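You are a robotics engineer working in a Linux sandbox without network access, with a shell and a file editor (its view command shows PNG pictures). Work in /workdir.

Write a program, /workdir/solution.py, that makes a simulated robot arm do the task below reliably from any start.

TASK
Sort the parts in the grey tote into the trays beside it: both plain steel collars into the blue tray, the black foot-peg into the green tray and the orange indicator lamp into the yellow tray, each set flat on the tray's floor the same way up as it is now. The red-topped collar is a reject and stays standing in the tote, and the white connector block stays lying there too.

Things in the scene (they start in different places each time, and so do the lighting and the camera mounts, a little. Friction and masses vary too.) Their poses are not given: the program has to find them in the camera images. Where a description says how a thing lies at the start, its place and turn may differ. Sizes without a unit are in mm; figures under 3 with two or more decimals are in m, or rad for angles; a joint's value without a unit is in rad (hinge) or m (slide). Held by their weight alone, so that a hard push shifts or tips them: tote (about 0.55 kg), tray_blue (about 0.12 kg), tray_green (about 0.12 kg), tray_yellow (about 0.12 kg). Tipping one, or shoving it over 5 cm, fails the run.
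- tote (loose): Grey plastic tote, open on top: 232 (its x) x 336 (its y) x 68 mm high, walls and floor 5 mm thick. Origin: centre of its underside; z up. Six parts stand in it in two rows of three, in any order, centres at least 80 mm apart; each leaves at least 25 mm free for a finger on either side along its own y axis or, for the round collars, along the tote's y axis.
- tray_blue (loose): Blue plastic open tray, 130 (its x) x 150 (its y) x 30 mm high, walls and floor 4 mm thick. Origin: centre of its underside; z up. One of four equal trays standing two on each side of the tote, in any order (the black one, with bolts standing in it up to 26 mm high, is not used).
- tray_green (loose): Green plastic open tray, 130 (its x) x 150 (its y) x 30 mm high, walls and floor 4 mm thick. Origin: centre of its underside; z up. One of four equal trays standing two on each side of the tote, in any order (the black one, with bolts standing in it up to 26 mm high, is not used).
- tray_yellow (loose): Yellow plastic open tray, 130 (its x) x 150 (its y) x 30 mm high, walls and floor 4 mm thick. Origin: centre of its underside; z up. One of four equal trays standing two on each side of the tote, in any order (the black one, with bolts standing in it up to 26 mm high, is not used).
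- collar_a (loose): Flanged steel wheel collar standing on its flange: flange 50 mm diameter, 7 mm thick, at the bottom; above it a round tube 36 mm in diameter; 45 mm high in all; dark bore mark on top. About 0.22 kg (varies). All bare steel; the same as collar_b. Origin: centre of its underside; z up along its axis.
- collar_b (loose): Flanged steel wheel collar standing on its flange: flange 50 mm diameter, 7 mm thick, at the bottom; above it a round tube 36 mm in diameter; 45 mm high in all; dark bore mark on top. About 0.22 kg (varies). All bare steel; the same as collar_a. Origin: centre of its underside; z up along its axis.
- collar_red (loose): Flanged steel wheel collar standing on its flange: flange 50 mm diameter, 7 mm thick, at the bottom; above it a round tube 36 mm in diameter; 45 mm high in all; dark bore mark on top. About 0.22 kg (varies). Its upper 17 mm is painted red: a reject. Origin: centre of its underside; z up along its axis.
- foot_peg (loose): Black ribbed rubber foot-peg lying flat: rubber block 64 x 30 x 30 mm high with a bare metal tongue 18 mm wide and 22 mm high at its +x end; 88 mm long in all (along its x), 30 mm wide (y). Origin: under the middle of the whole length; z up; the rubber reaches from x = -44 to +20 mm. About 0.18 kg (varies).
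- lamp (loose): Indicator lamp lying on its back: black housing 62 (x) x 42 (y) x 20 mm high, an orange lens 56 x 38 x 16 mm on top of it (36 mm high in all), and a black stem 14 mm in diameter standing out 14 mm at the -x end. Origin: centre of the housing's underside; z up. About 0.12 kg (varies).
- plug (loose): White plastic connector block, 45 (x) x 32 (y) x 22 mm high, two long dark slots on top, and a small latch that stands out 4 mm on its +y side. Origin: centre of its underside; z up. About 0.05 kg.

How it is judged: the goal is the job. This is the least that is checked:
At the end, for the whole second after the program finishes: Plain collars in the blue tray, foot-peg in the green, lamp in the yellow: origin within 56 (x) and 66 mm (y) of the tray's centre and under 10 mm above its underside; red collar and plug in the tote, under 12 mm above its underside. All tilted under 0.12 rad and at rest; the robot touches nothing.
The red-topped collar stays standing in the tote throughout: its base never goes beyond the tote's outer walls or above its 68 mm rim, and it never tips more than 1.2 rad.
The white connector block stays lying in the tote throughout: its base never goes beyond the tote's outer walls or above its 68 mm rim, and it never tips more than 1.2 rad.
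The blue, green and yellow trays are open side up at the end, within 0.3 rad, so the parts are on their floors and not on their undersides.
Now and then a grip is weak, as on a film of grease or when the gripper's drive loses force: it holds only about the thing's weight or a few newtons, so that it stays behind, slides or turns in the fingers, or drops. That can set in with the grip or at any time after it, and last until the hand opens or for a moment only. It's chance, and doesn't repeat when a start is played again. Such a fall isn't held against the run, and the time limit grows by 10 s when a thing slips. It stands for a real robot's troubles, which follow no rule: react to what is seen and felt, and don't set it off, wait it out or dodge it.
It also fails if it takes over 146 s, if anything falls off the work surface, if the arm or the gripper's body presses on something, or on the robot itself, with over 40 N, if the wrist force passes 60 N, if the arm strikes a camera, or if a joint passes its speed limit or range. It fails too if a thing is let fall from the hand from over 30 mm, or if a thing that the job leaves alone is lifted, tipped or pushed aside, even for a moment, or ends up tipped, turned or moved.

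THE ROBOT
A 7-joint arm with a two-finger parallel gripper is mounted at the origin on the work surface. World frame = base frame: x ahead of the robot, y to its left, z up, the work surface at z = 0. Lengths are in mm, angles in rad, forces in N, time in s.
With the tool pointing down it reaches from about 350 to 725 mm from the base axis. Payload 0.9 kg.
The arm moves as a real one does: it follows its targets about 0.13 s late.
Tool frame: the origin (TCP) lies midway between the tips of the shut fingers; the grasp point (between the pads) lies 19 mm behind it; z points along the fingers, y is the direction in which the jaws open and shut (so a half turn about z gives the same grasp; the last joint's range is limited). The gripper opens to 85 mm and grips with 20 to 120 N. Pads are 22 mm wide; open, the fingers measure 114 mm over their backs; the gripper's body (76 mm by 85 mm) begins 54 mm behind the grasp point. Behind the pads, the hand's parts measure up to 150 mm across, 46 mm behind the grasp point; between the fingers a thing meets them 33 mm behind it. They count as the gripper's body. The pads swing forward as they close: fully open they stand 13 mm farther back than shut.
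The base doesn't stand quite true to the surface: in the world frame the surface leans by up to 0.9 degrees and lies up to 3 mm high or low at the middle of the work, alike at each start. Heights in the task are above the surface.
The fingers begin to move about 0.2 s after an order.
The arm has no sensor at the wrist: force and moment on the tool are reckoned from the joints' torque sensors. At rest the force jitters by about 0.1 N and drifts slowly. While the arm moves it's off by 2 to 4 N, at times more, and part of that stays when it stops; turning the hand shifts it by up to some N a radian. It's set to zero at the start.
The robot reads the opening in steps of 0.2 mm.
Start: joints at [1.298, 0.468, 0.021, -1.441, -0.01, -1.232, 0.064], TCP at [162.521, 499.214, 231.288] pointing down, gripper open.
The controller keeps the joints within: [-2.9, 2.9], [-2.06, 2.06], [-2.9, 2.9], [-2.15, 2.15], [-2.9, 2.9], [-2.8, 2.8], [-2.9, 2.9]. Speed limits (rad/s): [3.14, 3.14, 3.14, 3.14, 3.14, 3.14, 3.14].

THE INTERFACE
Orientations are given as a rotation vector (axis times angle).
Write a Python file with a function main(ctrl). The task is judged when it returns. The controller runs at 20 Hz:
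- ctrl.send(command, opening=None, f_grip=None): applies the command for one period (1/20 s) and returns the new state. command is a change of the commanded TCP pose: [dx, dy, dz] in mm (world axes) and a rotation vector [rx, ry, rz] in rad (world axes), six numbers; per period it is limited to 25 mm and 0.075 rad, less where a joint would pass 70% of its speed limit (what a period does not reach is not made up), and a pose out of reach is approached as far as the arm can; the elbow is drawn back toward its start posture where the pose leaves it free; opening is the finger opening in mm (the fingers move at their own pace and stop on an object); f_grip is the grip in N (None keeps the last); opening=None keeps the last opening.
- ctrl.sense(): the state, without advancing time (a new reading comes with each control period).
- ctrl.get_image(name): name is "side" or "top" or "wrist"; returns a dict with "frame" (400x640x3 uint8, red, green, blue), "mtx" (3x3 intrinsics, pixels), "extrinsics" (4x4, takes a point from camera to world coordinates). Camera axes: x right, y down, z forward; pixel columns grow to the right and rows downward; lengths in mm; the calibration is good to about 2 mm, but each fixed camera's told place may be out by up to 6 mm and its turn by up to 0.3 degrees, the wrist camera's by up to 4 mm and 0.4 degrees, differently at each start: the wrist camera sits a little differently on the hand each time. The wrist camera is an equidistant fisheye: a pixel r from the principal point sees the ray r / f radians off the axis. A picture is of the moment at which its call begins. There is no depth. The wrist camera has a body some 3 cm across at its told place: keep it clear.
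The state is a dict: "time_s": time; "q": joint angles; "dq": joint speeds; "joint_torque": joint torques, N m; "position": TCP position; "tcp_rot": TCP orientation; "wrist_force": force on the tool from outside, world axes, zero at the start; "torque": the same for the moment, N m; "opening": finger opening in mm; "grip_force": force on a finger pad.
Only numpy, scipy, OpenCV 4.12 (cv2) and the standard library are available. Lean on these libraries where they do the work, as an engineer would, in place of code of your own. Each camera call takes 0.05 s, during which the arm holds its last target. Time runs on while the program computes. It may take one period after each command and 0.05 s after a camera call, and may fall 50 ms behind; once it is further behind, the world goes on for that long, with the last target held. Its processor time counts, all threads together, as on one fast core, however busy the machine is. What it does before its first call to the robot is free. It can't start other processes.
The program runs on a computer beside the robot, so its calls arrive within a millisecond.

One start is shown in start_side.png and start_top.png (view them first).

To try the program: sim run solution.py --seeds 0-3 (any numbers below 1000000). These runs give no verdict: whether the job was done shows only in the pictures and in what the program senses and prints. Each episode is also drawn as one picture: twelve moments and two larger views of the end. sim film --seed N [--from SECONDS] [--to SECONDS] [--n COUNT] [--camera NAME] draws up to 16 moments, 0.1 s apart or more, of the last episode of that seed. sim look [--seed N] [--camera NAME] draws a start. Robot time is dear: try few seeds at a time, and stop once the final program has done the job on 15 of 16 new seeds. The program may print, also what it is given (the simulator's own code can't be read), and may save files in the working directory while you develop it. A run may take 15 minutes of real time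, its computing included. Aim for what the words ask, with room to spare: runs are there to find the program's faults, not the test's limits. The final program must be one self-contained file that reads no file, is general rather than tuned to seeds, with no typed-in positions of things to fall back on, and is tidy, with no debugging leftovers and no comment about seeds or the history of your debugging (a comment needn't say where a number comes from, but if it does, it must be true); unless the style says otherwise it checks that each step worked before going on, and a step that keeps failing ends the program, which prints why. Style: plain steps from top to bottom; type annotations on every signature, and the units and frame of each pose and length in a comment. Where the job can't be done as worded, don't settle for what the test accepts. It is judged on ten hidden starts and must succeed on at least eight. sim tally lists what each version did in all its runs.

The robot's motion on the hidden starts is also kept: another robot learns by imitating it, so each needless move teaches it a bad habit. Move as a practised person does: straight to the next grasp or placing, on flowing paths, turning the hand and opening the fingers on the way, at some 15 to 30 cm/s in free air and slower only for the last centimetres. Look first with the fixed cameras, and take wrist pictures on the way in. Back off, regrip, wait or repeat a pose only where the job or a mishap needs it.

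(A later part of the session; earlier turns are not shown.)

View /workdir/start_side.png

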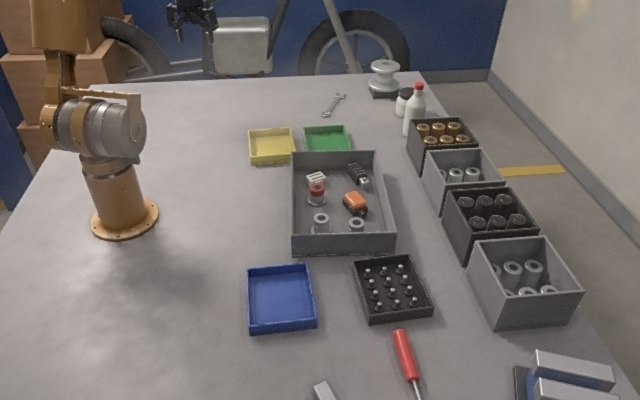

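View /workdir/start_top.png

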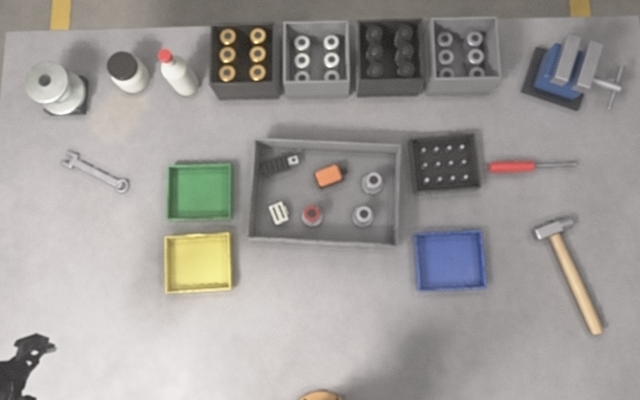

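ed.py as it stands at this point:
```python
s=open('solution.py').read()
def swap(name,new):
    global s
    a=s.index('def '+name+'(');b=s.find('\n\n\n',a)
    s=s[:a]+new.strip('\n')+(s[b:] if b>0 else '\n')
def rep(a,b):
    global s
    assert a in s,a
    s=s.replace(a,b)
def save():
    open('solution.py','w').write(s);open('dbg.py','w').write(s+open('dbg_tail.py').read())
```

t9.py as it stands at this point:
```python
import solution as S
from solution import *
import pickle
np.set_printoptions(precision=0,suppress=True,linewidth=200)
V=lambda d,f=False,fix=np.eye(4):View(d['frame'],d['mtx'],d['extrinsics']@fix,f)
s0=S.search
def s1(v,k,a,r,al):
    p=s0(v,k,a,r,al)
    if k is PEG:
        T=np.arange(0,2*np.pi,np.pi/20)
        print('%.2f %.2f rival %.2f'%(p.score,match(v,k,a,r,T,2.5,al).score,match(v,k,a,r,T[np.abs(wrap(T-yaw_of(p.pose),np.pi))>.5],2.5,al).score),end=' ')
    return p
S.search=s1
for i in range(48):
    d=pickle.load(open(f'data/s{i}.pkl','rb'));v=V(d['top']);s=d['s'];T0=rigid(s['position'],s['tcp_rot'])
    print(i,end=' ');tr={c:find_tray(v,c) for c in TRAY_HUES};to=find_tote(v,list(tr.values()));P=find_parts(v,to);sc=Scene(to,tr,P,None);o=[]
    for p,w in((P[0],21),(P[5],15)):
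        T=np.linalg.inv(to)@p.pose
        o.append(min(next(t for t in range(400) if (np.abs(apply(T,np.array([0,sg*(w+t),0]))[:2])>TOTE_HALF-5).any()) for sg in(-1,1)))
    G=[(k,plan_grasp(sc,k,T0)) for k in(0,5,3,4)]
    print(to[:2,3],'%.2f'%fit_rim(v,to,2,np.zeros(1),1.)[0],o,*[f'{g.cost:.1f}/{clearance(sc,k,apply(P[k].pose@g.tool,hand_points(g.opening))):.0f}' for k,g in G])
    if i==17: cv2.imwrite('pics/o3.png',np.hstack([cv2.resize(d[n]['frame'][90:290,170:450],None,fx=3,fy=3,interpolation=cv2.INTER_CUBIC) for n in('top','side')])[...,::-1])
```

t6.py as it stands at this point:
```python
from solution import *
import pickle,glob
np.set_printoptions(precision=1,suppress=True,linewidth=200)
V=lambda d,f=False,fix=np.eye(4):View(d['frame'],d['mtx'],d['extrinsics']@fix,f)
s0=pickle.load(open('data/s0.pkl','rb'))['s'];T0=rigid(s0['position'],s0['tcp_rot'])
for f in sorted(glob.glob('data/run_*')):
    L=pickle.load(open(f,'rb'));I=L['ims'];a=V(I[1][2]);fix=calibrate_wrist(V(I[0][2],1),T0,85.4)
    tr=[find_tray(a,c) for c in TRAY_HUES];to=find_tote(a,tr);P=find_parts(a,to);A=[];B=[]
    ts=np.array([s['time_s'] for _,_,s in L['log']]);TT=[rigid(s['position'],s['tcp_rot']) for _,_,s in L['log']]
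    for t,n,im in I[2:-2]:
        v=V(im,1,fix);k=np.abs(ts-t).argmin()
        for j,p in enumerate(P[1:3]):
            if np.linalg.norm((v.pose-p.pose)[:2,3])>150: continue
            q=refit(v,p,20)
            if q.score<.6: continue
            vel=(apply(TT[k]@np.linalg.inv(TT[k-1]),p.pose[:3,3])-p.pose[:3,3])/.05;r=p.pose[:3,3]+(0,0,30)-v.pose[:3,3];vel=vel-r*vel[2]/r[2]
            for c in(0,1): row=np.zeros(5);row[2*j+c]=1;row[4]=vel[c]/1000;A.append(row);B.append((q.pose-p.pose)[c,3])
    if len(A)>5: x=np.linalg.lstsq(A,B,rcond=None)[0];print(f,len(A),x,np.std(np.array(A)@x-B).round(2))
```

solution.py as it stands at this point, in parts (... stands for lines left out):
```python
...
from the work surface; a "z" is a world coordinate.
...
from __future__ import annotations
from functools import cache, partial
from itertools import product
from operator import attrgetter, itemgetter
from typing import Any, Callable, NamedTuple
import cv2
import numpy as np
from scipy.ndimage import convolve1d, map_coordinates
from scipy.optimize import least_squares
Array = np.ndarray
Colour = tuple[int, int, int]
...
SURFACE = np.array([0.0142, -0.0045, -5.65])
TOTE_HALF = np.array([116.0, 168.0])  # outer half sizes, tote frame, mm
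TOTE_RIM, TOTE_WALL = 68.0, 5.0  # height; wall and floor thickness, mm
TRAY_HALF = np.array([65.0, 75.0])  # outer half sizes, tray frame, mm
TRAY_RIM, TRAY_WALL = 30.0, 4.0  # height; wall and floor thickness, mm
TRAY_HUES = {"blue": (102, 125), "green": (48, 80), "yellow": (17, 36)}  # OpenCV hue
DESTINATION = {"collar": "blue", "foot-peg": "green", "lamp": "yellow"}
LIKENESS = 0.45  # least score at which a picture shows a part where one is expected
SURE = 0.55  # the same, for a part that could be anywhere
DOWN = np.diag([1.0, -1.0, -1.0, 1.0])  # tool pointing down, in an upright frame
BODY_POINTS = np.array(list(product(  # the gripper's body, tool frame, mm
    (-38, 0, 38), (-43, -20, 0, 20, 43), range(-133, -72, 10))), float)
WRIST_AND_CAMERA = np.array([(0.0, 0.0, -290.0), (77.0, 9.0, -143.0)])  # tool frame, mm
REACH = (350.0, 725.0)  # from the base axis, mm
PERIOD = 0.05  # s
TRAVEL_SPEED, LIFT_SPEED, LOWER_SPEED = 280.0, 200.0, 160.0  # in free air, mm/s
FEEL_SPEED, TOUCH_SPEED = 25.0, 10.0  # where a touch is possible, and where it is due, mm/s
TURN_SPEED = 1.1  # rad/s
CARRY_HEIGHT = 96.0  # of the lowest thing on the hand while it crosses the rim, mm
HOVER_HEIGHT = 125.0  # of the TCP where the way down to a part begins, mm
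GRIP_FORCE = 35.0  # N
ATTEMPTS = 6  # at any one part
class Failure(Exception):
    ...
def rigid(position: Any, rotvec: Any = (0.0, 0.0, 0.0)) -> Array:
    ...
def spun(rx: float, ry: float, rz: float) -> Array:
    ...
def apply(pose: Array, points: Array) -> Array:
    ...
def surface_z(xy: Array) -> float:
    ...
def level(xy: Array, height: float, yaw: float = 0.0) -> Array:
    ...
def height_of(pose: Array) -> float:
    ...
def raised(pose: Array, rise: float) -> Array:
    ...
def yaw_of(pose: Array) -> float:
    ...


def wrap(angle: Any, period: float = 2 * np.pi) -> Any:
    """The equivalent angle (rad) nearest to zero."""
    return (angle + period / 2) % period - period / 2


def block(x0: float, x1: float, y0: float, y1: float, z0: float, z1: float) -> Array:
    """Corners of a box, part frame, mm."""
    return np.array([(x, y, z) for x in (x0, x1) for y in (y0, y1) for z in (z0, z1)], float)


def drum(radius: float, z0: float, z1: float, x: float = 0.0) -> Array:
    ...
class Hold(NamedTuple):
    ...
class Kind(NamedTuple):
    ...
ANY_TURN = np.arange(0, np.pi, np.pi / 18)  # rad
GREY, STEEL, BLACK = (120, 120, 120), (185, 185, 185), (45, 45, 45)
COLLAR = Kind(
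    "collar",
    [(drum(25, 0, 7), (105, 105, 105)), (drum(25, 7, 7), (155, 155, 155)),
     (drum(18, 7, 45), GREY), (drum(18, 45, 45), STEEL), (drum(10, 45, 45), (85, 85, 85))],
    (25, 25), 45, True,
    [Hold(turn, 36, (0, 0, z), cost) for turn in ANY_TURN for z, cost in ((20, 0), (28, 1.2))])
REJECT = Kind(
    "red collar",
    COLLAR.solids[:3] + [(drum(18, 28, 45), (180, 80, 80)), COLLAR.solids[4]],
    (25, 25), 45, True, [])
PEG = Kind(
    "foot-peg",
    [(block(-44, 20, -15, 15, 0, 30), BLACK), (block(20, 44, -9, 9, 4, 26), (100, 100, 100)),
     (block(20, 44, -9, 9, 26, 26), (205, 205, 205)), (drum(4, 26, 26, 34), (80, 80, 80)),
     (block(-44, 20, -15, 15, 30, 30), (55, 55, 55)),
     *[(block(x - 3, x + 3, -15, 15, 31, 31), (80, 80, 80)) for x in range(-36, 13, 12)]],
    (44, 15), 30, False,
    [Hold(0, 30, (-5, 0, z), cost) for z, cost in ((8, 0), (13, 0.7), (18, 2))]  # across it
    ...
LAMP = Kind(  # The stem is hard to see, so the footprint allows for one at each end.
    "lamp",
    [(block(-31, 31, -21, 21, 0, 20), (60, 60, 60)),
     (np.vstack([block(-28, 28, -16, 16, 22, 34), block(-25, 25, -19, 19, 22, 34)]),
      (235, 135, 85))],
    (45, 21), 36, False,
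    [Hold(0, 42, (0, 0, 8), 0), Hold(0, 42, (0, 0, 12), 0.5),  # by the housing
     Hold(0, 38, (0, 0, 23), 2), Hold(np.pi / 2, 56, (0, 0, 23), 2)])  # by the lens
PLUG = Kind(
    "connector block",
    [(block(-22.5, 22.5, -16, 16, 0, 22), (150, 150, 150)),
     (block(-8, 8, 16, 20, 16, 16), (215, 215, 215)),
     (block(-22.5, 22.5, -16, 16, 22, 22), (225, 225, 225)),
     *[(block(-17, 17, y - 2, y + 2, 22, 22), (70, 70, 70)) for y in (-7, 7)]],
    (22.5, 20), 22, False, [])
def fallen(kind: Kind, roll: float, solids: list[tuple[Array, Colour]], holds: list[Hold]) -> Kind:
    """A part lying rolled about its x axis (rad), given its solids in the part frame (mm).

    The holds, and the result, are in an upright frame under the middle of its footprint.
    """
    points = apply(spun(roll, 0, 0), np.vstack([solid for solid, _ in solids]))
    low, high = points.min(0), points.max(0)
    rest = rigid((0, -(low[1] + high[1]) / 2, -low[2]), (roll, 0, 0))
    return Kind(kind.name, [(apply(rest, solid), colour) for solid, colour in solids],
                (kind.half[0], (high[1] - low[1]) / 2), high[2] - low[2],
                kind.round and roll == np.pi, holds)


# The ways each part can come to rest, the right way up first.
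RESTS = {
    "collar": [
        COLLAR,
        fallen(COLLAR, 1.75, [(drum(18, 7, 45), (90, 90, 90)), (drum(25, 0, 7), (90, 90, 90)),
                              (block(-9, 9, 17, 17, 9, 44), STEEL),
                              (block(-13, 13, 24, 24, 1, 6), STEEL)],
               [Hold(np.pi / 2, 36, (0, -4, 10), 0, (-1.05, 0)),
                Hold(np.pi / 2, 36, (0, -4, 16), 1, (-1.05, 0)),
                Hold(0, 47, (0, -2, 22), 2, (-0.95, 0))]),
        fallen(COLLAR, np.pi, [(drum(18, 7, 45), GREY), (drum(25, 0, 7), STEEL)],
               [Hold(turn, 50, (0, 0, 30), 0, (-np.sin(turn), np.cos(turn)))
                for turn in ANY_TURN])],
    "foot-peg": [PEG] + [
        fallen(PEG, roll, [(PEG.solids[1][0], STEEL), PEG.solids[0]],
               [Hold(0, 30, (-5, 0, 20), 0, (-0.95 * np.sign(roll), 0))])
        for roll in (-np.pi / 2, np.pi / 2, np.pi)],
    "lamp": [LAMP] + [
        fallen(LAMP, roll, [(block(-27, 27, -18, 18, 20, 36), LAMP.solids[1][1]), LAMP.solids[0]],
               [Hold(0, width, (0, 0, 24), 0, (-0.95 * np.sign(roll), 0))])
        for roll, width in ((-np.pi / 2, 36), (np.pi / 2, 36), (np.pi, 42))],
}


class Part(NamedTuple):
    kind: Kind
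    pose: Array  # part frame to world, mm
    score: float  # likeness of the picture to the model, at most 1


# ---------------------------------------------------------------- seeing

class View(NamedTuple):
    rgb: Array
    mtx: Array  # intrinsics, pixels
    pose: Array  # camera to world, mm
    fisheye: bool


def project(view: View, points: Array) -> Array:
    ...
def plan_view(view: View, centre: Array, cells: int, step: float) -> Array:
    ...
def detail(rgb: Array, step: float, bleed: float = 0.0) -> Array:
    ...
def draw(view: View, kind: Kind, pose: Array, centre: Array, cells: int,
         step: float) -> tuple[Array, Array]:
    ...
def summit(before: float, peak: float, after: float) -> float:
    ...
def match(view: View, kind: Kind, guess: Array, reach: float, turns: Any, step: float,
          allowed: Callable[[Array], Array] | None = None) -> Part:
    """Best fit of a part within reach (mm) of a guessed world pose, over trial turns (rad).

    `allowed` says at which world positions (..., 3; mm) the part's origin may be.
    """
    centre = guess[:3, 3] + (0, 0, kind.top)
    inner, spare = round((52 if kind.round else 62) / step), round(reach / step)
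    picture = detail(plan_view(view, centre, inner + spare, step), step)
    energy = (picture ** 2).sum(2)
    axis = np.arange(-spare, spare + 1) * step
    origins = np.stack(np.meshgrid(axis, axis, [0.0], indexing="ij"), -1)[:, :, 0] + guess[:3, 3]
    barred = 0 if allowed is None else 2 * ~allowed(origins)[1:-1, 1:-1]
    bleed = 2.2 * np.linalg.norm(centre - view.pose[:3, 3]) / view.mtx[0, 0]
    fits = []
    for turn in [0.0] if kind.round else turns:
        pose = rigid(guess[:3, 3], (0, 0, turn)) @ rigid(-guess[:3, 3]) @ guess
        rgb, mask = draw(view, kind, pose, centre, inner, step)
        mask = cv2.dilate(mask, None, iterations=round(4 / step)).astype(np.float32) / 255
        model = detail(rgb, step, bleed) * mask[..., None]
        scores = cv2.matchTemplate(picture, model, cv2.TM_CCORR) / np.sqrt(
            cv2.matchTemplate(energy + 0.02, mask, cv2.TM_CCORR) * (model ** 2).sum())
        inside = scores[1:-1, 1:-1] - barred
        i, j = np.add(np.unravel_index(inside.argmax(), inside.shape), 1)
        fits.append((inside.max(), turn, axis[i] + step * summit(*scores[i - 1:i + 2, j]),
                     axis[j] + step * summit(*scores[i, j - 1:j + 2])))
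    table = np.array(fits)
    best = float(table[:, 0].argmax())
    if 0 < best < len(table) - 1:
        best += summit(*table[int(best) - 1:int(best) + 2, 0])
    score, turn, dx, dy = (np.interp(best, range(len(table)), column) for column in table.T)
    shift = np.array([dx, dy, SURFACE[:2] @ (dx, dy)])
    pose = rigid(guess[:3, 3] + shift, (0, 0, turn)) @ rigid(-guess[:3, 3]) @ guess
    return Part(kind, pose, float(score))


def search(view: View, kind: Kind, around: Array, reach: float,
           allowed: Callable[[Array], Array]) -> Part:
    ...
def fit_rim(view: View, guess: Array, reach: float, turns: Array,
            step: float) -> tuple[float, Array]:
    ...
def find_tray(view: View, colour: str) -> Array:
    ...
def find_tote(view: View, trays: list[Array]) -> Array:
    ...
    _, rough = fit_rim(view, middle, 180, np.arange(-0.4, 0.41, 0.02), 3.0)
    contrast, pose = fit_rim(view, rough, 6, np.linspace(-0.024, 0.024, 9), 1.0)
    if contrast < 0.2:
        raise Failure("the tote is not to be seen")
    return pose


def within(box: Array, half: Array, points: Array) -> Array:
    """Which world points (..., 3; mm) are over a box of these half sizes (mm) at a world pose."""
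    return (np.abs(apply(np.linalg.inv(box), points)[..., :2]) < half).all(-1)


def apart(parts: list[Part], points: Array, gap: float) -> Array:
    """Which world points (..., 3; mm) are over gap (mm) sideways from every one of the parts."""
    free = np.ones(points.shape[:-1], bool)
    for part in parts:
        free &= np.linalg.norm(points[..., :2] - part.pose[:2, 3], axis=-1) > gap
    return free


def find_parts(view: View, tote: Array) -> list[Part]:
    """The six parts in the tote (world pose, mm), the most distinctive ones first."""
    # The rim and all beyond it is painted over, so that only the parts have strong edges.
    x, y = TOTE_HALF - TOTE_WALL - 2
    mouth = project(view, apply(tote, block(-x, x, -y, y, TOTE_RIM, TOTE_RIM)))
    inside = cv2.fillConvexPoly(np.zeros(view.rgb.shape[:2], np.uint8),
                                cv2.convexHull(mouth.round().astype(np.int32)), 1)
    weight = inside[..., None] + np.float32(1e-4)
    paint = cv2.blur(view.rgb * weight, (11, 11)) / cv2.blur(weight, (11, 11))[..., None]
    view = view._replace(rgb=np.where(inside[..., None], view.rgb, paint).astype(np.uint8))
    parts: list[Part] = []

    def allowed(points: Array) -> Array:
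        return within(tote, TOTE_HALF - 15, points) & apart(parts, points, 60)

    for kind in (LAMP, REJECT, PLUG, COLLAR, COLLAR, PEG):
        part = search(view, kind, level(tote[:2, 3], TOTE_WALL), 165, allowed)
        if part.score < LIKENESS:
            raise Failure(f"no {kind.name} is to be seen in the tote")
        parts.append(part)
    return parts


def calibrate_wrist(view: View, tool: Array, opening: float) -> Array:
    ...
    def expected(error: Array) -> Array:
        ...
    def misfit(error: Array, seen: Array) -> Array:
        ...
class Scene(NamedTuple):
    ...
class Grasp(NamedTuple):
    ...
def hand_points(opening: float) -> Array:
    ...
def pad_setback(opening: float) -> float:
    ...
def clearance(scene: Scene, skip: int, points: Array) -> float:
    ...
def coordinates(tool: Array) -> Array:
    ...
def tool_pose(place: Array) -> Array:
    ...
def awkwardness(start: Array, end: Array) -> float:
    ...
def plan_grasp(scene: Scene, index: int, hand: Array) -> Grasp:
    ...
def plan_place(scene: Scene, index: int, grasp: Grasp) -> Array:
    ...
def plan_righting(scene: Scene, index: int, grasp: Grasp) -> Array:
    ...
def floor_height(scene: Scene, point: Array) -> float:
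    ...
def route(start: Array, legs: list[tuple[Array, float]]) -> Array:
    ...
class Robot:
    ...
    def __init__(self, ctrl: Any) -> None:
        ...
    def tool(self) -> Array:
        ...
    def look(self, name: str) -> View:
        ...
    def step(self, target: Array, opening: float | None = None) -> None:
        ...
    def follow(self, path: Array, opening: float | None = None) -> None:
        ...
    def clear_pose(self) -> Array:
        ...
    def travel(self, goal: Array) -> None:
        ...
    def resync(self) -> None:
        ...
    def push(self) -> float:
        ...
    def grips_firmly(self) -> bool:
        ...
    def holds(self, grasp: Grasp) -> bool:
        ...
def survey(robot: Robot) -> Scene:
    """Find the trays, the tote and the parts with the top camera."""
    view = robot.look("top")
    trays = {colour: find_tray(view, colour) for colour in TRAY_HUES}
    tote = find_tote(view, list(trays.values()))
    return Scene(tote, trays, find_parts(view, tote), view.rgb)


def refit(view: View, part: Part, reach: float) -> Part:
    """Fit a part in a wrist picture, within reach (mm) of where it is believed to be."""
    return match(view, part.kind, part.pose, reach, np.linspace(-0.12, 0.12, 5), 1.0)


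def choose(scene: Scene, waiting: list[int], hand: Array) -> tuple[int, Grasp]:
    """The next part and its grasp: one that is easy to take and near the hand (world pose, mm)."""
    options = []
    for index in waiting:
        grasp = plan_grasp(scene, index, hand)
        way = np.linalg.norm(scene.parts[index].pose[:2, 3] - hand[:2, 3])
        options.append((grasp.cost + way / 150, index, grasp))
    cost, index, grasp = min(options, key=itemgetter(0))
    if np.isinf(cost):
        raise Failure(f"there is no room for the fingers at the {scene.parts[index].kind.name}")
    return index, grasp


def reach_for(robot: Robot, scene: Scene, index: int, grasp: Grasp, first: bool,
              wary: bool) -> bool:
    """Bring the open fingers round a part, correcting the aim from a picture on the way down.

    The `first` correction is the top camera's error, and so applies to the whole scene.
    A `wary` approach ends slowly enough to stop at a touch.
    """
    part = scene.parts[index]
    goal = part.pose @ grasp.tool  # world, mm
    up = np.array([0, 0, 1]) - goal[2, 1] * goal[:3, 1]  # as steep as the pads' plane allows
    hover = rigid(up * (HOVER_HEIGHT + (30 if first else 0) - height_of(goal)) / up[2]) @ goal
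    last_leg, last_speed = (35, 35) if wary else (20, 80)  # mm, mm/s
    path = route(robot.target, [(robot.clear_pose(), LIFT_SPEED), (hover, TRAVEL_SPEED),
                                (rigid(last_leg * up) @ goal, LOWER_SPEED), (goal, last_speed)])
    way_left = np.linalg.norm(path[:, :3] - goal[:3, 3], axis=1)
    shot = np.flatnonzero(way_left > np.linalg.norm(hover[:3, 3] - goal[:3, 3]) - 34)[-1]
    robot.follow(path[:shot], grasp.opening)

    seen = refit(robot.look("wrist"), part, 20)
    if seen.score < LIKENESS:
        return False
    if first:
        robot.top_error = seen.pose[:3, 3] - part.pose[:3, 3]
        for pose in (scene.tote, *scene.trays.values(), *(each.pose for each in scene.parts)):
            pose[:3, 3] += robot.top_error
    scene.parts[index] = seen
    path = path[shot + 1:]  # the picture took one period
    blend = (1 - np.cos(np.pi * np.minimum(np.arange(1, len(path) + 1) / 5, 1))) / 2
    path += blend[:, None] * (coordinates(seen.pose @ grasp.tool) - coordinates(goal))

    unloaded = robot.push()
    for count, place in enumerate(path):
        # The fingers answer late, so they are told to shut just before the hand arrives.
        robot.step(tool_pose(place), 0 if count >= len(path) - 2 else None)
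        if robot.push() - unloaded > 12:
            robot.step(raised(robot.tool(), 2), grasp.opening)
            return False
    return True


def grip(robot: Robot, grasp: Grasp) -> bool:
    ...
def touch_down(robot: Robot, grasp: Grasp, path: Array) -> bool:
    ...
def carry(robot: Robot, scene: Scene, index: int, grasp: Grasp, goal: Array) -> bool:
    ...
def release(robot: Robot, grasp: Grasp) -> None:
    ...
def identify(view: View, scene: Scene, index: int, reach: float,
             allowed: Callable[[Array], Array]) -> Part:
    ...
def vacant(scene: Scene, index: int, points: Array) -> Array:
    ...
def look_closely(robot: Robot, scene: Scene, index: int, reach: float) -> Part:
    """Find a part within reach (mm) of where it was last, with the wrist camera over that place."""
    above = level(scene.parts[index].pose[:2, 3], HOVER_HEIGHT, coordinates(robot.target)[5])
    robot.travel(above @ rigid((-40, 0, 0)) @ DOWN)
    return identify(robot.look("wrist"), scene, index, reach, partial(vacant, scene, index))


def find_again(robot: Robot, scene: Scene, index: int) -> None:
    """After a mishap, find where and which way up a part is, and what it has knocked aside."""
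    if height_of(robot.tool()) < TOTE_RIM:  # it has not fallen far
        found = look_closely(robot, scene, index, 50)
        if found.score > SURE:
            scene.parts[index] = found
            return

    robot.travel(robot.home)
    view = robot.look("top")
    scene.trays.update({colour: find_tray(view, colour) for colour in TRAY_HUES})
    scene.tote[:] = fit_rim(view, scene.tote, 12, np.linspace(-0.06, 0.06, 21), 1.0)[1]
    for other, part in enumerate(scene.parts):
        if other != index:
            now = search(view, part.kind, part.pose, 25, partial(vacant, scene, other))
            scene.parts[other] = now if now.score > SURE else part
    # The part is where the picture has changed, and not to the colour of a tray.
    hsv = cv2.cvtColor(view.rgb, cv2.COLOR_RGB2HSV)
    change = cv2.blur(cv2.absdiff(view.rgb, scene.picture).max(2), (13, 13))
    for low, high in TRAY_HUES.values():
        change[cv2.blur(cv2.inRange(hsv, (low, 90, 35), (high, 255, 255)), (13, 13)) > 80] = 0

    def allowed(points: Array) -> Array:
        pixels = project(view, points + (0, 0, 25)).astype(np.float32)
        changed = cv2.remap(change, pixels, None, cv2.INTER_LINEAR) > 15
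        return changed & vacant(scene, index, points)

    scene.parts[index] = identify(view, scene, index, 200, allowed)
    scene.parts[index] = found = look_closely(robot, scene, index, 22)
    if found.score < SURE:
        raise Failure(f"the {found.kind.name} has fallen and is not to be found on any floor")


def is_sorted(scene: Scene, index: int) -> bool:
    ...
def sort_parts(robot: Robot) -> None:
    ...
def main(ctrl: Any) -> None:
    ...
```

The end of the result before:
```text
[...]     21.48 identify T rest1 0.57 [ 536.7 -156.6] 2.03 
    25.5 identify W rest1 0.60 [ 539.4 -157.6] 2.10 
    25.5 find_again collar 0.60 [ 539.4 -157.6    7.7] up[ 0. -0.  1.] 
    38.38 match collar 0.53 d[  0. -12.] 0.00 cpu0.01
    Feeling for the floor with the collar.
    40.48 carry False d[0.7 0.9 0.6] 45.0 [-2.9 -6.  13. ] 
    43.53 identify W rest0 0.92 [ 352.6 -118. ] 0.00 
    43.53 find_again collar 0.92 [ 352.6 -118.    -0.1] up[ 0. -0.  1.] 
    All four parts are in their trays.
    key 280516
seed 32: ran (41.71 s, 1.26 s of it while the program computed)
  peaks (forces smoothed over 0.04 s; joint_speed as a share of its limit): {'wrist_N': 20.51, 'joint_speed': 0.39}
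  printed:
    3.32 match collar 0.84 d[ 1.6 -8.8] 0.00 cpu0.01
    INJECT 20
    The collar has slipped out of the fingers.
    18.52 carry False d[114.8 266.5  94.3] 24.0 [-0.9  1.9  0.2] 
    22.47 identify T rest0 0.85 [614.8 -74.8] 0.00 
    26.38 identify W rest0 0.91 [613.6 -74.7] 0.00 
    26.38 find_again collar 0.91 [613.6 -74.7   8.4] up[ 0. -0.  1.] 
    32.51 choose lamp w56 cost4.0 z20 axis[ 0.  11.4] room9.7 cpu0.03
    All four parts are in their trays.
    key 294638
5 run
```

```bash
cd /workdir; mkdir -p drops3; cp data/run_{279684,305051,300440}.pkl drops3; python3 - <<'E'
import pickle,cv2,numpy as np
R=[]
for k,ts in ((279684,(23.12,25.87,29.11)),(305051,(26.29,42.91,59.73)),(305051,(71.82,81.3,99)),(300440,(27.69,45.21,99))):
    I=pickle.load(open(f'data/run_{k}.pkl','rb'))['ims']
    R.append(np.hstack([cv2.resize(min(I,key=lambda i:abs(i[0]-t))[2]['frame'][80:280,160:480],None,fx=2,fy=2) for t in ts]))
cv2.imwrite('pics/l2.png',np.vstack(R)[...,::-1])
E
```

View /workdir/pics/l2.png

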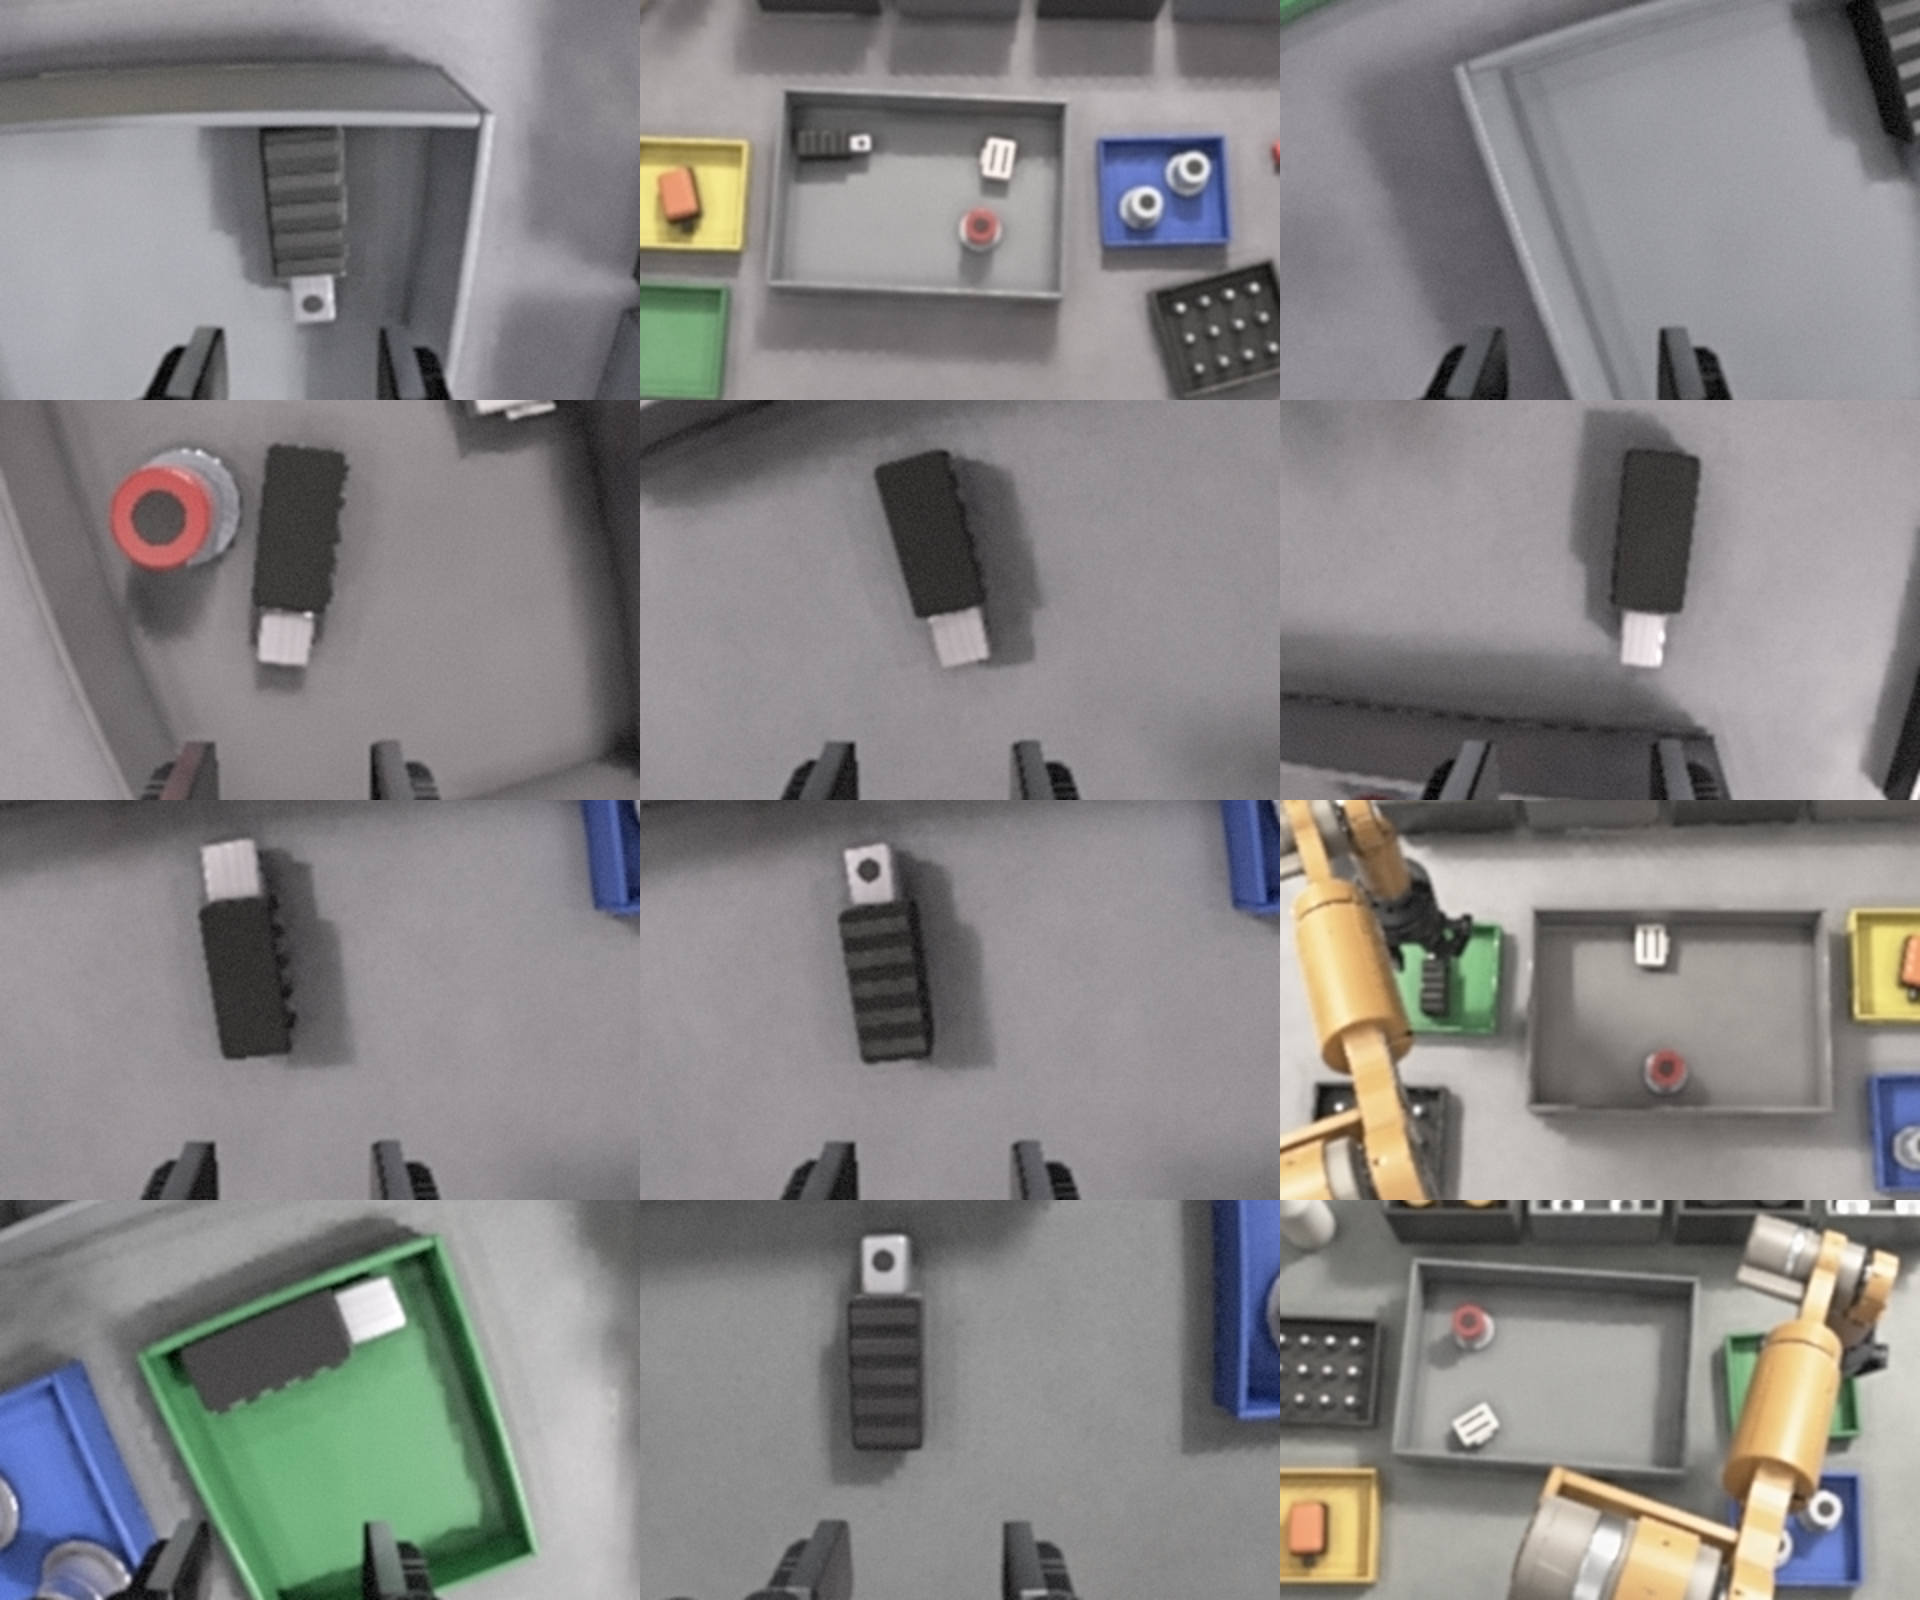

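```bash
cd /workdir; python3 - <<'E'
from ed import *
import ed
rep("    fisheye: bool\n","    fisheye: bool\n    tote: Array | None = None  # world pose, mm; if given, only what is seen inside it counts\n")
swap('detail','''
def detail(rgb: Array, visible: Array, step: float, bleed: float = 0.0) -> Array:
    """Local contrast in brightness and redness of a plan view's visible pixels (`step` mm each).

    `bleed` (mm) smears the colour of a drawing as the cameras smear it.
    """
    # Redness is weighed so that orange and red have it, and none of the trays' colours.
    luma, red = cv2.split(cv2.transform(rgb.astype(np.float32),
                                        np.array([[0.3, 0.59, 0.11], [1.0, -1.3, 0.3]])))
    red = np.maximum(red, 0)
    if bleed:
        red = cv2.GaussianBlur(red, (0, 0), bleed / step)
    layers = cv2.merge([np.sqrt(luma) * visible, 0.18 * red * visible, visible])
    sharp, soft = (cv2.GaussianBlur(layers, (0, 0), sigma) + 1e-6 for sigma in (0.8, 6 / step))
    return (sharp[..., :2] / sharp[..., 2:] - soft[..., :2] / soft[..., 2:]) * visible[..., None]
''')
swap('plan_view','''
def plan_grid(centre: Array, cells: int, step: float) -> Array:
    """World points (mm) on the level plane through centre, `cells` steps (mm) each way from it.

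    Rows run along world x and columns along world y.
    """
    axis = np.arange(-cells, cells + 1) * step
    return np.stack(np.meshgrid(axis, axis, [0.0], indexing="ij"), -1)[:, :, 0] + centre


def plan_view(view: View, centre: Array, cells: int, step: float) -> Array:
    """The picture laid on such a grid (world, mm)."""
    pixels = project(view, plan_grid(centre, cells, step)).astype(np.float32)
    return cv2.remap(view.rgb, pixels, None, cv2.INTER_LINEAR, borderMode=cv2.BORDER_REPLICATE)


def in_sight(view: View, points: Array) -> Array:
    """1 for world points (..., 3; mm) that count in this view, 0 for those behind the rim."""
    if view.tote is None:
        return np.ones(points.shape[:-1], np.float32)
    eye = view.pose[:3, 3]
    at_rim = eye + (points - eye) * (view.tote[2, 3] + TOTE_RIM - eye[2]) / (points - eye)[..., 2:]
    return within(view.tote, TOTE_HALF - TOTE_WALL - 3, at_rim).astype(np.float32)
''')
rep("    picture = detail(plan_view(view, centre, inner + spare, step), step)","    visible = in_sight(view, plan_grid(centre, inner + spare, step))\n    picture = detail(plan_view(view, centre, inner + spare, step), visible, step)")
rep('''    origins = np.stack(np.meshgrid(axis, axis, [0.0], indexing="ij"), -1)[:, :, 0] + guess[:3, 3]
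    barred = 0 if allowed is None else 2 * ~allowed(origins)[1:-1, 1:-1]''','''    barred = 0 if allowed is None else 2 * ~allowed(plan_grid(guess[:3, 3], spare - 1, step))''')
rep("detail(rgb, step, bleed)","detail(rgb, np.ones_like(mask), step, bleed)")
a=ed.s.index("    # The rim and all beyond");b=ed.s.index("    parts: list[Part] = []");rep(ed.s[a:b],"    view = view._replace(tote=tote)\n")
a=ed.s.index("def within(");b=ed.s.index("def apart(");w=ed.s[a:b];rep(w,"");rep("def block(",w+"def block(")
a=ed.s.index("def refit(");b=ed.s.index("def choose(");rep(ed.s[a:b],'''def wrist_view(robot: Robot, scene: Scene, index: int) -> View:
    """A wrist picture in which to look for a part that lies on a floor."""
    in_tote = within(scene.tote, TOTE_HALF, scene.parts[index].pose[:3, 3])
    return robot.look("wrist")._replace(tote=scene.tote if in_tote else None)


''')
rep('''refit(robot.look("wrist"), part, 20)''','''match(wrist_view(robot, scene, index), part.kind, part.pose, 20,
                 np.linspace(-0.12, 0.12, 5), 1.0)''')
rep('''    return identify(robot.look("wrist"), scene,''','''    view = wrist_view(robot, scene, index)\n    return identify(view, scene,''')
rep("if height_of(robot.tool()) < TOTE_RIM:  #","if height_of(scene.parts[index].pose) < TOTE_RIM:  #")
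rep("        return changed & vacant","        unmoved = ~apart([scene.parts[index]], points, 15)\n        return (changed | unmoved) & vacant")
rep("# The part is where the picture has changed, and not to the colour of a tray.","# A part that has moved is where the picture has changed, and not to the colour of a tray.")
save()
E
cat > t12.py <<'E'
from solution import *
import pickle,glob,time
cv2.setNumThreads(1)
np.set_printoptions(precision=1,suppress=True,linewidth=200)
V=lambda d,f=False,fix=np.eye(4):View(d['frame'],d['mtx'],d['extrinsics']@fix,f)
s0=pickle.load(open('data/s0.pkl','rb'))['s'];T0=rigid(s0['position'],s0['tcp_rot']);M=[]
for f in sorted(glob.glob('data/run_*')):
    L=pickle.load(open(f,'rb'));I=L['ims'];a=V(I[1][2]);fix=calibrate_wrist(V(I[0][2],1),T0,85.4)
    to=find_tote(a,[find_tray(a,c) for c in TRAY_HUES]);P=find_parts(a,to);o=[]
    for p in (P[0],P[3],P[4],P[5]):
        for t,n,im in I[2:-2]:
            v=V(im,1,fix);s=min(L['log'],key=lambda l:abs(l[2]['time_s']-t))[2]
            if n!='wrist' or np.linalg.norm(s['position'][:2]-p.pose[:2,3])>35 or s['grip_force']>1: continue
            q0=match(v,p.kind,p.pose,20,np.linspace(-.12,.12,5),1.);t=time.process_time();q=match(v._replace(tote=to),p.kind,p.pose,20,np.linspace(-.12,.12,5),1.)
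            o.append(f'{p.kind.name[:4]} top{p.score:.2f} {q0.score:.2f}>{q.score:.2f} d{np.linalg.norm((q.pose-q0.pose)[:2,3]):.1f} {time.process_time()-t:.2f}s |')
            if p.kind is PEG: M.append(cv2.remap(v.rgb,project(v,apply(q.pose,plan_grid(np.array([0,0,31.]),50,1.))).astype(np.float32),None,1).mean(2)[:,42:59].mean(1))
            break
    print(f[-10:-4],*o)
print(dict(zip(range(-50,51),np.mean(M,0).round().astype(int).tolist())))
E
OMP_NUM_THREADS=1 python3 t12.py;  OMP_NUM_THREADS=1 python3 t9.py | cut -d' ' -f1-5 | paste - - - - - -
```

```text
265848 coll top0.84 0.86>0.86 d0.0 0.01s | coll top0.78 0.85>0.85 d0.0 0.01s | foot top0.69 0.79>0.79 d0.0 0.03s |
268839 coll top0.88 0.88>0.88 d0.0 0.01s | coll top0.85 0.89>0.89 d0.0 0.01s | foot top0.65 0.73>0.73 d0.0 0.04s |
269849 lamp top0.89 0.82>0.81 d0.3 0.03s | coll top0.89 0.87>0.87 d0.0 0.01s | coll top0.88 0.89>0.89 d0.0 0.01s | foot top0.81 0.80>0.80 d0.0 0.03s |
275659 lamp top0.89 0.83>0.83 d0.0 0.03s | coll top0.89 0.88>0.88 d0.0 0.01s | coll top0.87 0.89>0.89 d0.0 0.01s | foot top0.67 0.80>0.80 d0.0 0.03s |
276187 lamp top0.89 0.91>0.91 d0.0 0.03s | coll top0.89 0.88>0.88 d0.0 0.01s | coll top0.88 0.89>0.89 d0.0 0.01s |
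276292 lamp top0.85 0.91>0.91 d0.0 0.03s | coll top0.87 0.88>0.88 d0.0 0.01s | coll top0.85 0.82>0.82 d0.0 0.01s | foot top0.78 0.75>0.75 d0.0 0.03s |
278911 coll top0.85 0.82>0.82 d0.0 0.01s | coll top0.75 0.82>0.82 d0.0 0.01s | foot top0.61 0.69>0.68 d0.1 0.03s |
279141 coll top0.83 0.89>0.89 d0.0 0.01s | coll top0.83 0.87>0.87 d0.0 0.01s | foot top0.72 0.71>0.71 d0.0 0.03s |
279684 lamp top0.90 0.87>0.87 d0.0 0.03s | coll top0.86 0.86>0.86 d0.0 0.01s | coll top0.83 0.89>0.89 d0.0 0.01s | foot top0.68 0.38>0.57 d0.2 0.03s |
280197 lamp top0.87 0.86>0.86 d0.0 0.03s | coll top0.82 0.91>0.91 d0.0 0.01s | coll top0.83 0.89>0.89 d0.0 0.01s |
280516 lamp top0.89 0.87>0.87 d0.0 0.03s | coll top0.89 0.88>0.88 d0.0 0.01s | coll top0.88 0.92>0.92 d0.0 0.01s | foot top0.70 0.82>0.82 d0.0 0.03s |
282654 lamp top0.87 0.84>0.84 d0.0 0.03s | coll top0.89 0.89>0.89 d0.0 0.01s | coll top0.87 0.92>0.92 d0.0 0.01s | foot top0.75 0.72>0.72 d0.0 0.03s |
285225 lamp top0.89 0.88>0.88 d0.0 0.03s | coll top0.89 0.91>0.91 d0.0 0.01s | coll top0.85 0.91>0.91 d0.0 0.01s | foot top0.72 0.77>0.77 d0.0 0.03s |
286624 lamp top0.90 0.81>0.82 d0.1 0.03s | coll top0.87 0.91>0.91 d0.0 0.01s |
288516 lamp top0.88 0.85>0.85 d0.0 0.03s | coll top0.85 0.84>0.84 d0.0 0.01s | coll top0.90 0.92>0.92 d0.0 0.01s | foot top0.76 0.81>0.81 d0.0 0.03s |
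290949 lamp top0.89 0.86>0.86 d0.0 0.03s | coll top0.85 0.85>0.85 d0.0 0.01s | coll top0.85 0.87>0.87 d0.0 0.01s | foot top0.79 0.80>0.80 d0.0 0.03s |
291411 lamp top0.90 0.81>0.81 d0.0 0.03s | coll top0.88 0.81>0.81 d0.0 0.01s | coll top0.87 0.87>0.87 d0.0 0.01s | foot top0.72 0.73>0.73 d0.0 0.03s |
293213 lamp top0.86 0.87>0.87 d0.0 0.03s | coll top0.81 0.83>0.83 d0.0 0.01s | coll top0.81 0.85>0.85 d0.0 0.01s | foot top0.78 0.77>0.77 d0.0 0.03s |
294638 lamp top0.89 0.72>0.61 d0.2 0.03s | coll top0.86 0.84>0.84 d0.0 0.01s | coll top0.86 0.84>0.84 d0.0 0.01s | foot top0.75 0.78>0.78 d0.1 0.03s |
299929 lamp top0.88 0.83>0.84 d0.1 0.03s | coll top0.87 0.89>0.89 d0.0 0.01s | coll top0.87 0.89>0.89 d0.0 0.01s | foot top0.68 0.69>0.69 d0.0 0.04s |
300025 lamp top0.88 0.84>0.84 d0.0 0.03s | coll top0.88 0.88>0.88 d0.0 0.01s | coll top0.85 0.85>0.85 d0.0 0.01s | foot top0.81 0.68>0.68 d0.0 0.03s |
300440 lamp top0.83 0.83>0.83 d0.0 0.03s | coll top0.88 0.87>0.87 d0.0 0.01s | coll top0.86 0.83>0.83 d0.0 0.01s | foot top0.70 0.81>0.81 d0.0 0.03s |
300844 lamp top0.88 0.85>0.85 d0.0 0.03s | coll top0.88 0.92>0.92 d0.0 0.01s | coll top0.87 0.83>0.83 d0.0 0.01s | foot top0.75 0.78>0.78 d0.0 0.03s |
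302422 lamp top0.90 0.85>0.85 d0.0 0.03s | coll top0.86 0.84>0.84 d0.0 0.01s | coll top0.88 0.89>0.89 d0.0 0.01s | foot top0.76 0.69>0.71 d0.1 0.05s |
303035 lamp top0.86 0.79>0.79 d0.0 0.04s | coll top0.88 0.89>0.89 d0.0 0.01s | coll top0.82 0.88>0.88 d0.0 0.01s | foot top0.72 0.77>0.77 d0.0 0.04s |
305051 lamp top0.84 0.88>0.88 d0.0 0.03s | coll top0.86 0.87>0.87 d0.0 0.01s | coll top0.84 0.92>0.92 d0.0 0.01s | foot top0.74 0.84>0.84 d0.0 0.03s |
305245 lamp top0.84 0.89>0.89 d0.0 0.03s | coll top0.86 0.87>0.87 d0.0 0.01s | coll top0.86 0.88>0.88 d0.0 0.01s | foot top0.79 0.77>0.77 d0.0 0.03s |
305505 lamp top0.90 0.83>0.83 d0.0 0.04s | coll top0.82 0.88>0.88 d0.0 0.01s | coll top0.81 0.87>0.87 d0.0 0.01s | foot top0.72 0.80>0.80 d0.0 0.04s |
306980 lamp top0.87 0.79>0.79 d0.0 0.03s | coll top0.77 0.86>0.86 d0.0 0.01s | coll top0.76 0.81>0.81 d0.0 0.01s | foot top0.68 0.68>0.68 d0.0 0.03s |
{-50: 107, -49: 106, -48: 103, -47: 98, -46: 94, -45: 92, -44: 89, -43: 84, -42: 75, -41: 68, -40: 73, -39: 86, -38: 96, -37: 100, -36: 100, -35: 98, -34: 89, -33: 74, -32: 66, -31: 66, -30: 68, -29: 69, -28: 76, -27: 90, -26: 102, -25: 106, -24: 107, -23: 105, -22: 95, -21: 78, -20: 69, -19: 69, -18: 69, -17: 69, -16: 76, -15: 90, -14: 102, -13: 106, -12: 106, -11: 105, -10: 96, -9: 79, -8: 69, -7: 68, -6: 68, -5: 68, -4: 75, -3: 91, -2: 102, -1: 105, 0: 105, 1: 105, 2: 99, 3: 83, 4: 70, 5: 68, 6: 68, 7: 69, 8: 72, 9: 86, 10: 100, 11: 103, 12: 103, 13: 103, 14: 96, 15: 81, 16: 70, 17: 70, 18: 75, 19: 79, 20: 87, 21: 116, 22: 166, 23: 195, 24: 203, 25: 204, 26: 207, 27: 207, 28: 205, 29: 199, 30: 188, 31: 172, 32: 159, 33: 153, 34: 151, 35: 154, 36: 160, 37: 169, 38: 181, 39: 195, 40: 200, 41: 195, 42: 188, 43: 173, 44: 143, 45: 114, 46: 106, 47: 107, 48: 109, 49: 111, 50: 114}
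0 0.70 0.71 rival 0.54	1 0.65 0.63 rival 0.38	2 0.66 0.63 rival 0.46	3 0.78 0.71 rival 0.47	4 0.80 0.75 rival 0.43	5 0.62 0.53 rival 0.39
6 0.78 0.71 rival 0.41	7 0.69 0.63 rival 0.47	8 0.75 0.71 rival 0.46	9 0.72 0.72 rival 0.39	10 0.72 0.68 rival 0.48	11 0.67 0.64 rival 0.45
12 0.76 0.69 rival 0.41	13 0.72 0.67 rival 0.41	14 0.81 0.79 rival 0.36	15 0.73 0.75 rival 0.51	16 0.70 0.65 rival 0.42	17 0.68 0.68 rival 0.46
18 0.73 0.71 rival 0.36	19 0.76 0.73 rival 0.50	20 0.74 0.73 rival 0.46	21 0.74 0.71 rival 0.44	22 0.71 0.67 rival 0.41	23 0.71 0.72 rival 0.51
24 0.80 0.76 rival 0.48	25 0.78 0.74 rival 0.46	26 0.79 0.79 rival 0.48	27 0.69 0.61 rival 0.49	28 0.69 0.69 rival 0.46	29 0.74 0.72 rival 0.49
30 0.74 0.71 rival 0.42	31 0.71 0.69 rival 0.45	32 0.75 0.69 rival 0.44	33 0.68 0.58 rival 0.38	34 0.75 0.75 rival 0.49	35 0.78 0.76 rival 0.50
36 0.74 0.68 rival 0.43	37 0.72 0.77 rival 0.53	38 0.70 0.66 rival 0.46	39 0.72 0.69 rival 0.42	40 0.76 0.73 rival 0.51	41 0.76 0.71 rival 0.47
42 0.69 0.65 rival 0.51	43 0.72 0.70 rival 0.53	44 0.72 0.70 rival 0.44	45 0.74 0.66 rival 0.55	46 0.77 0.74 rival 0.42	47 0.79 0.76 rival 0.47
```

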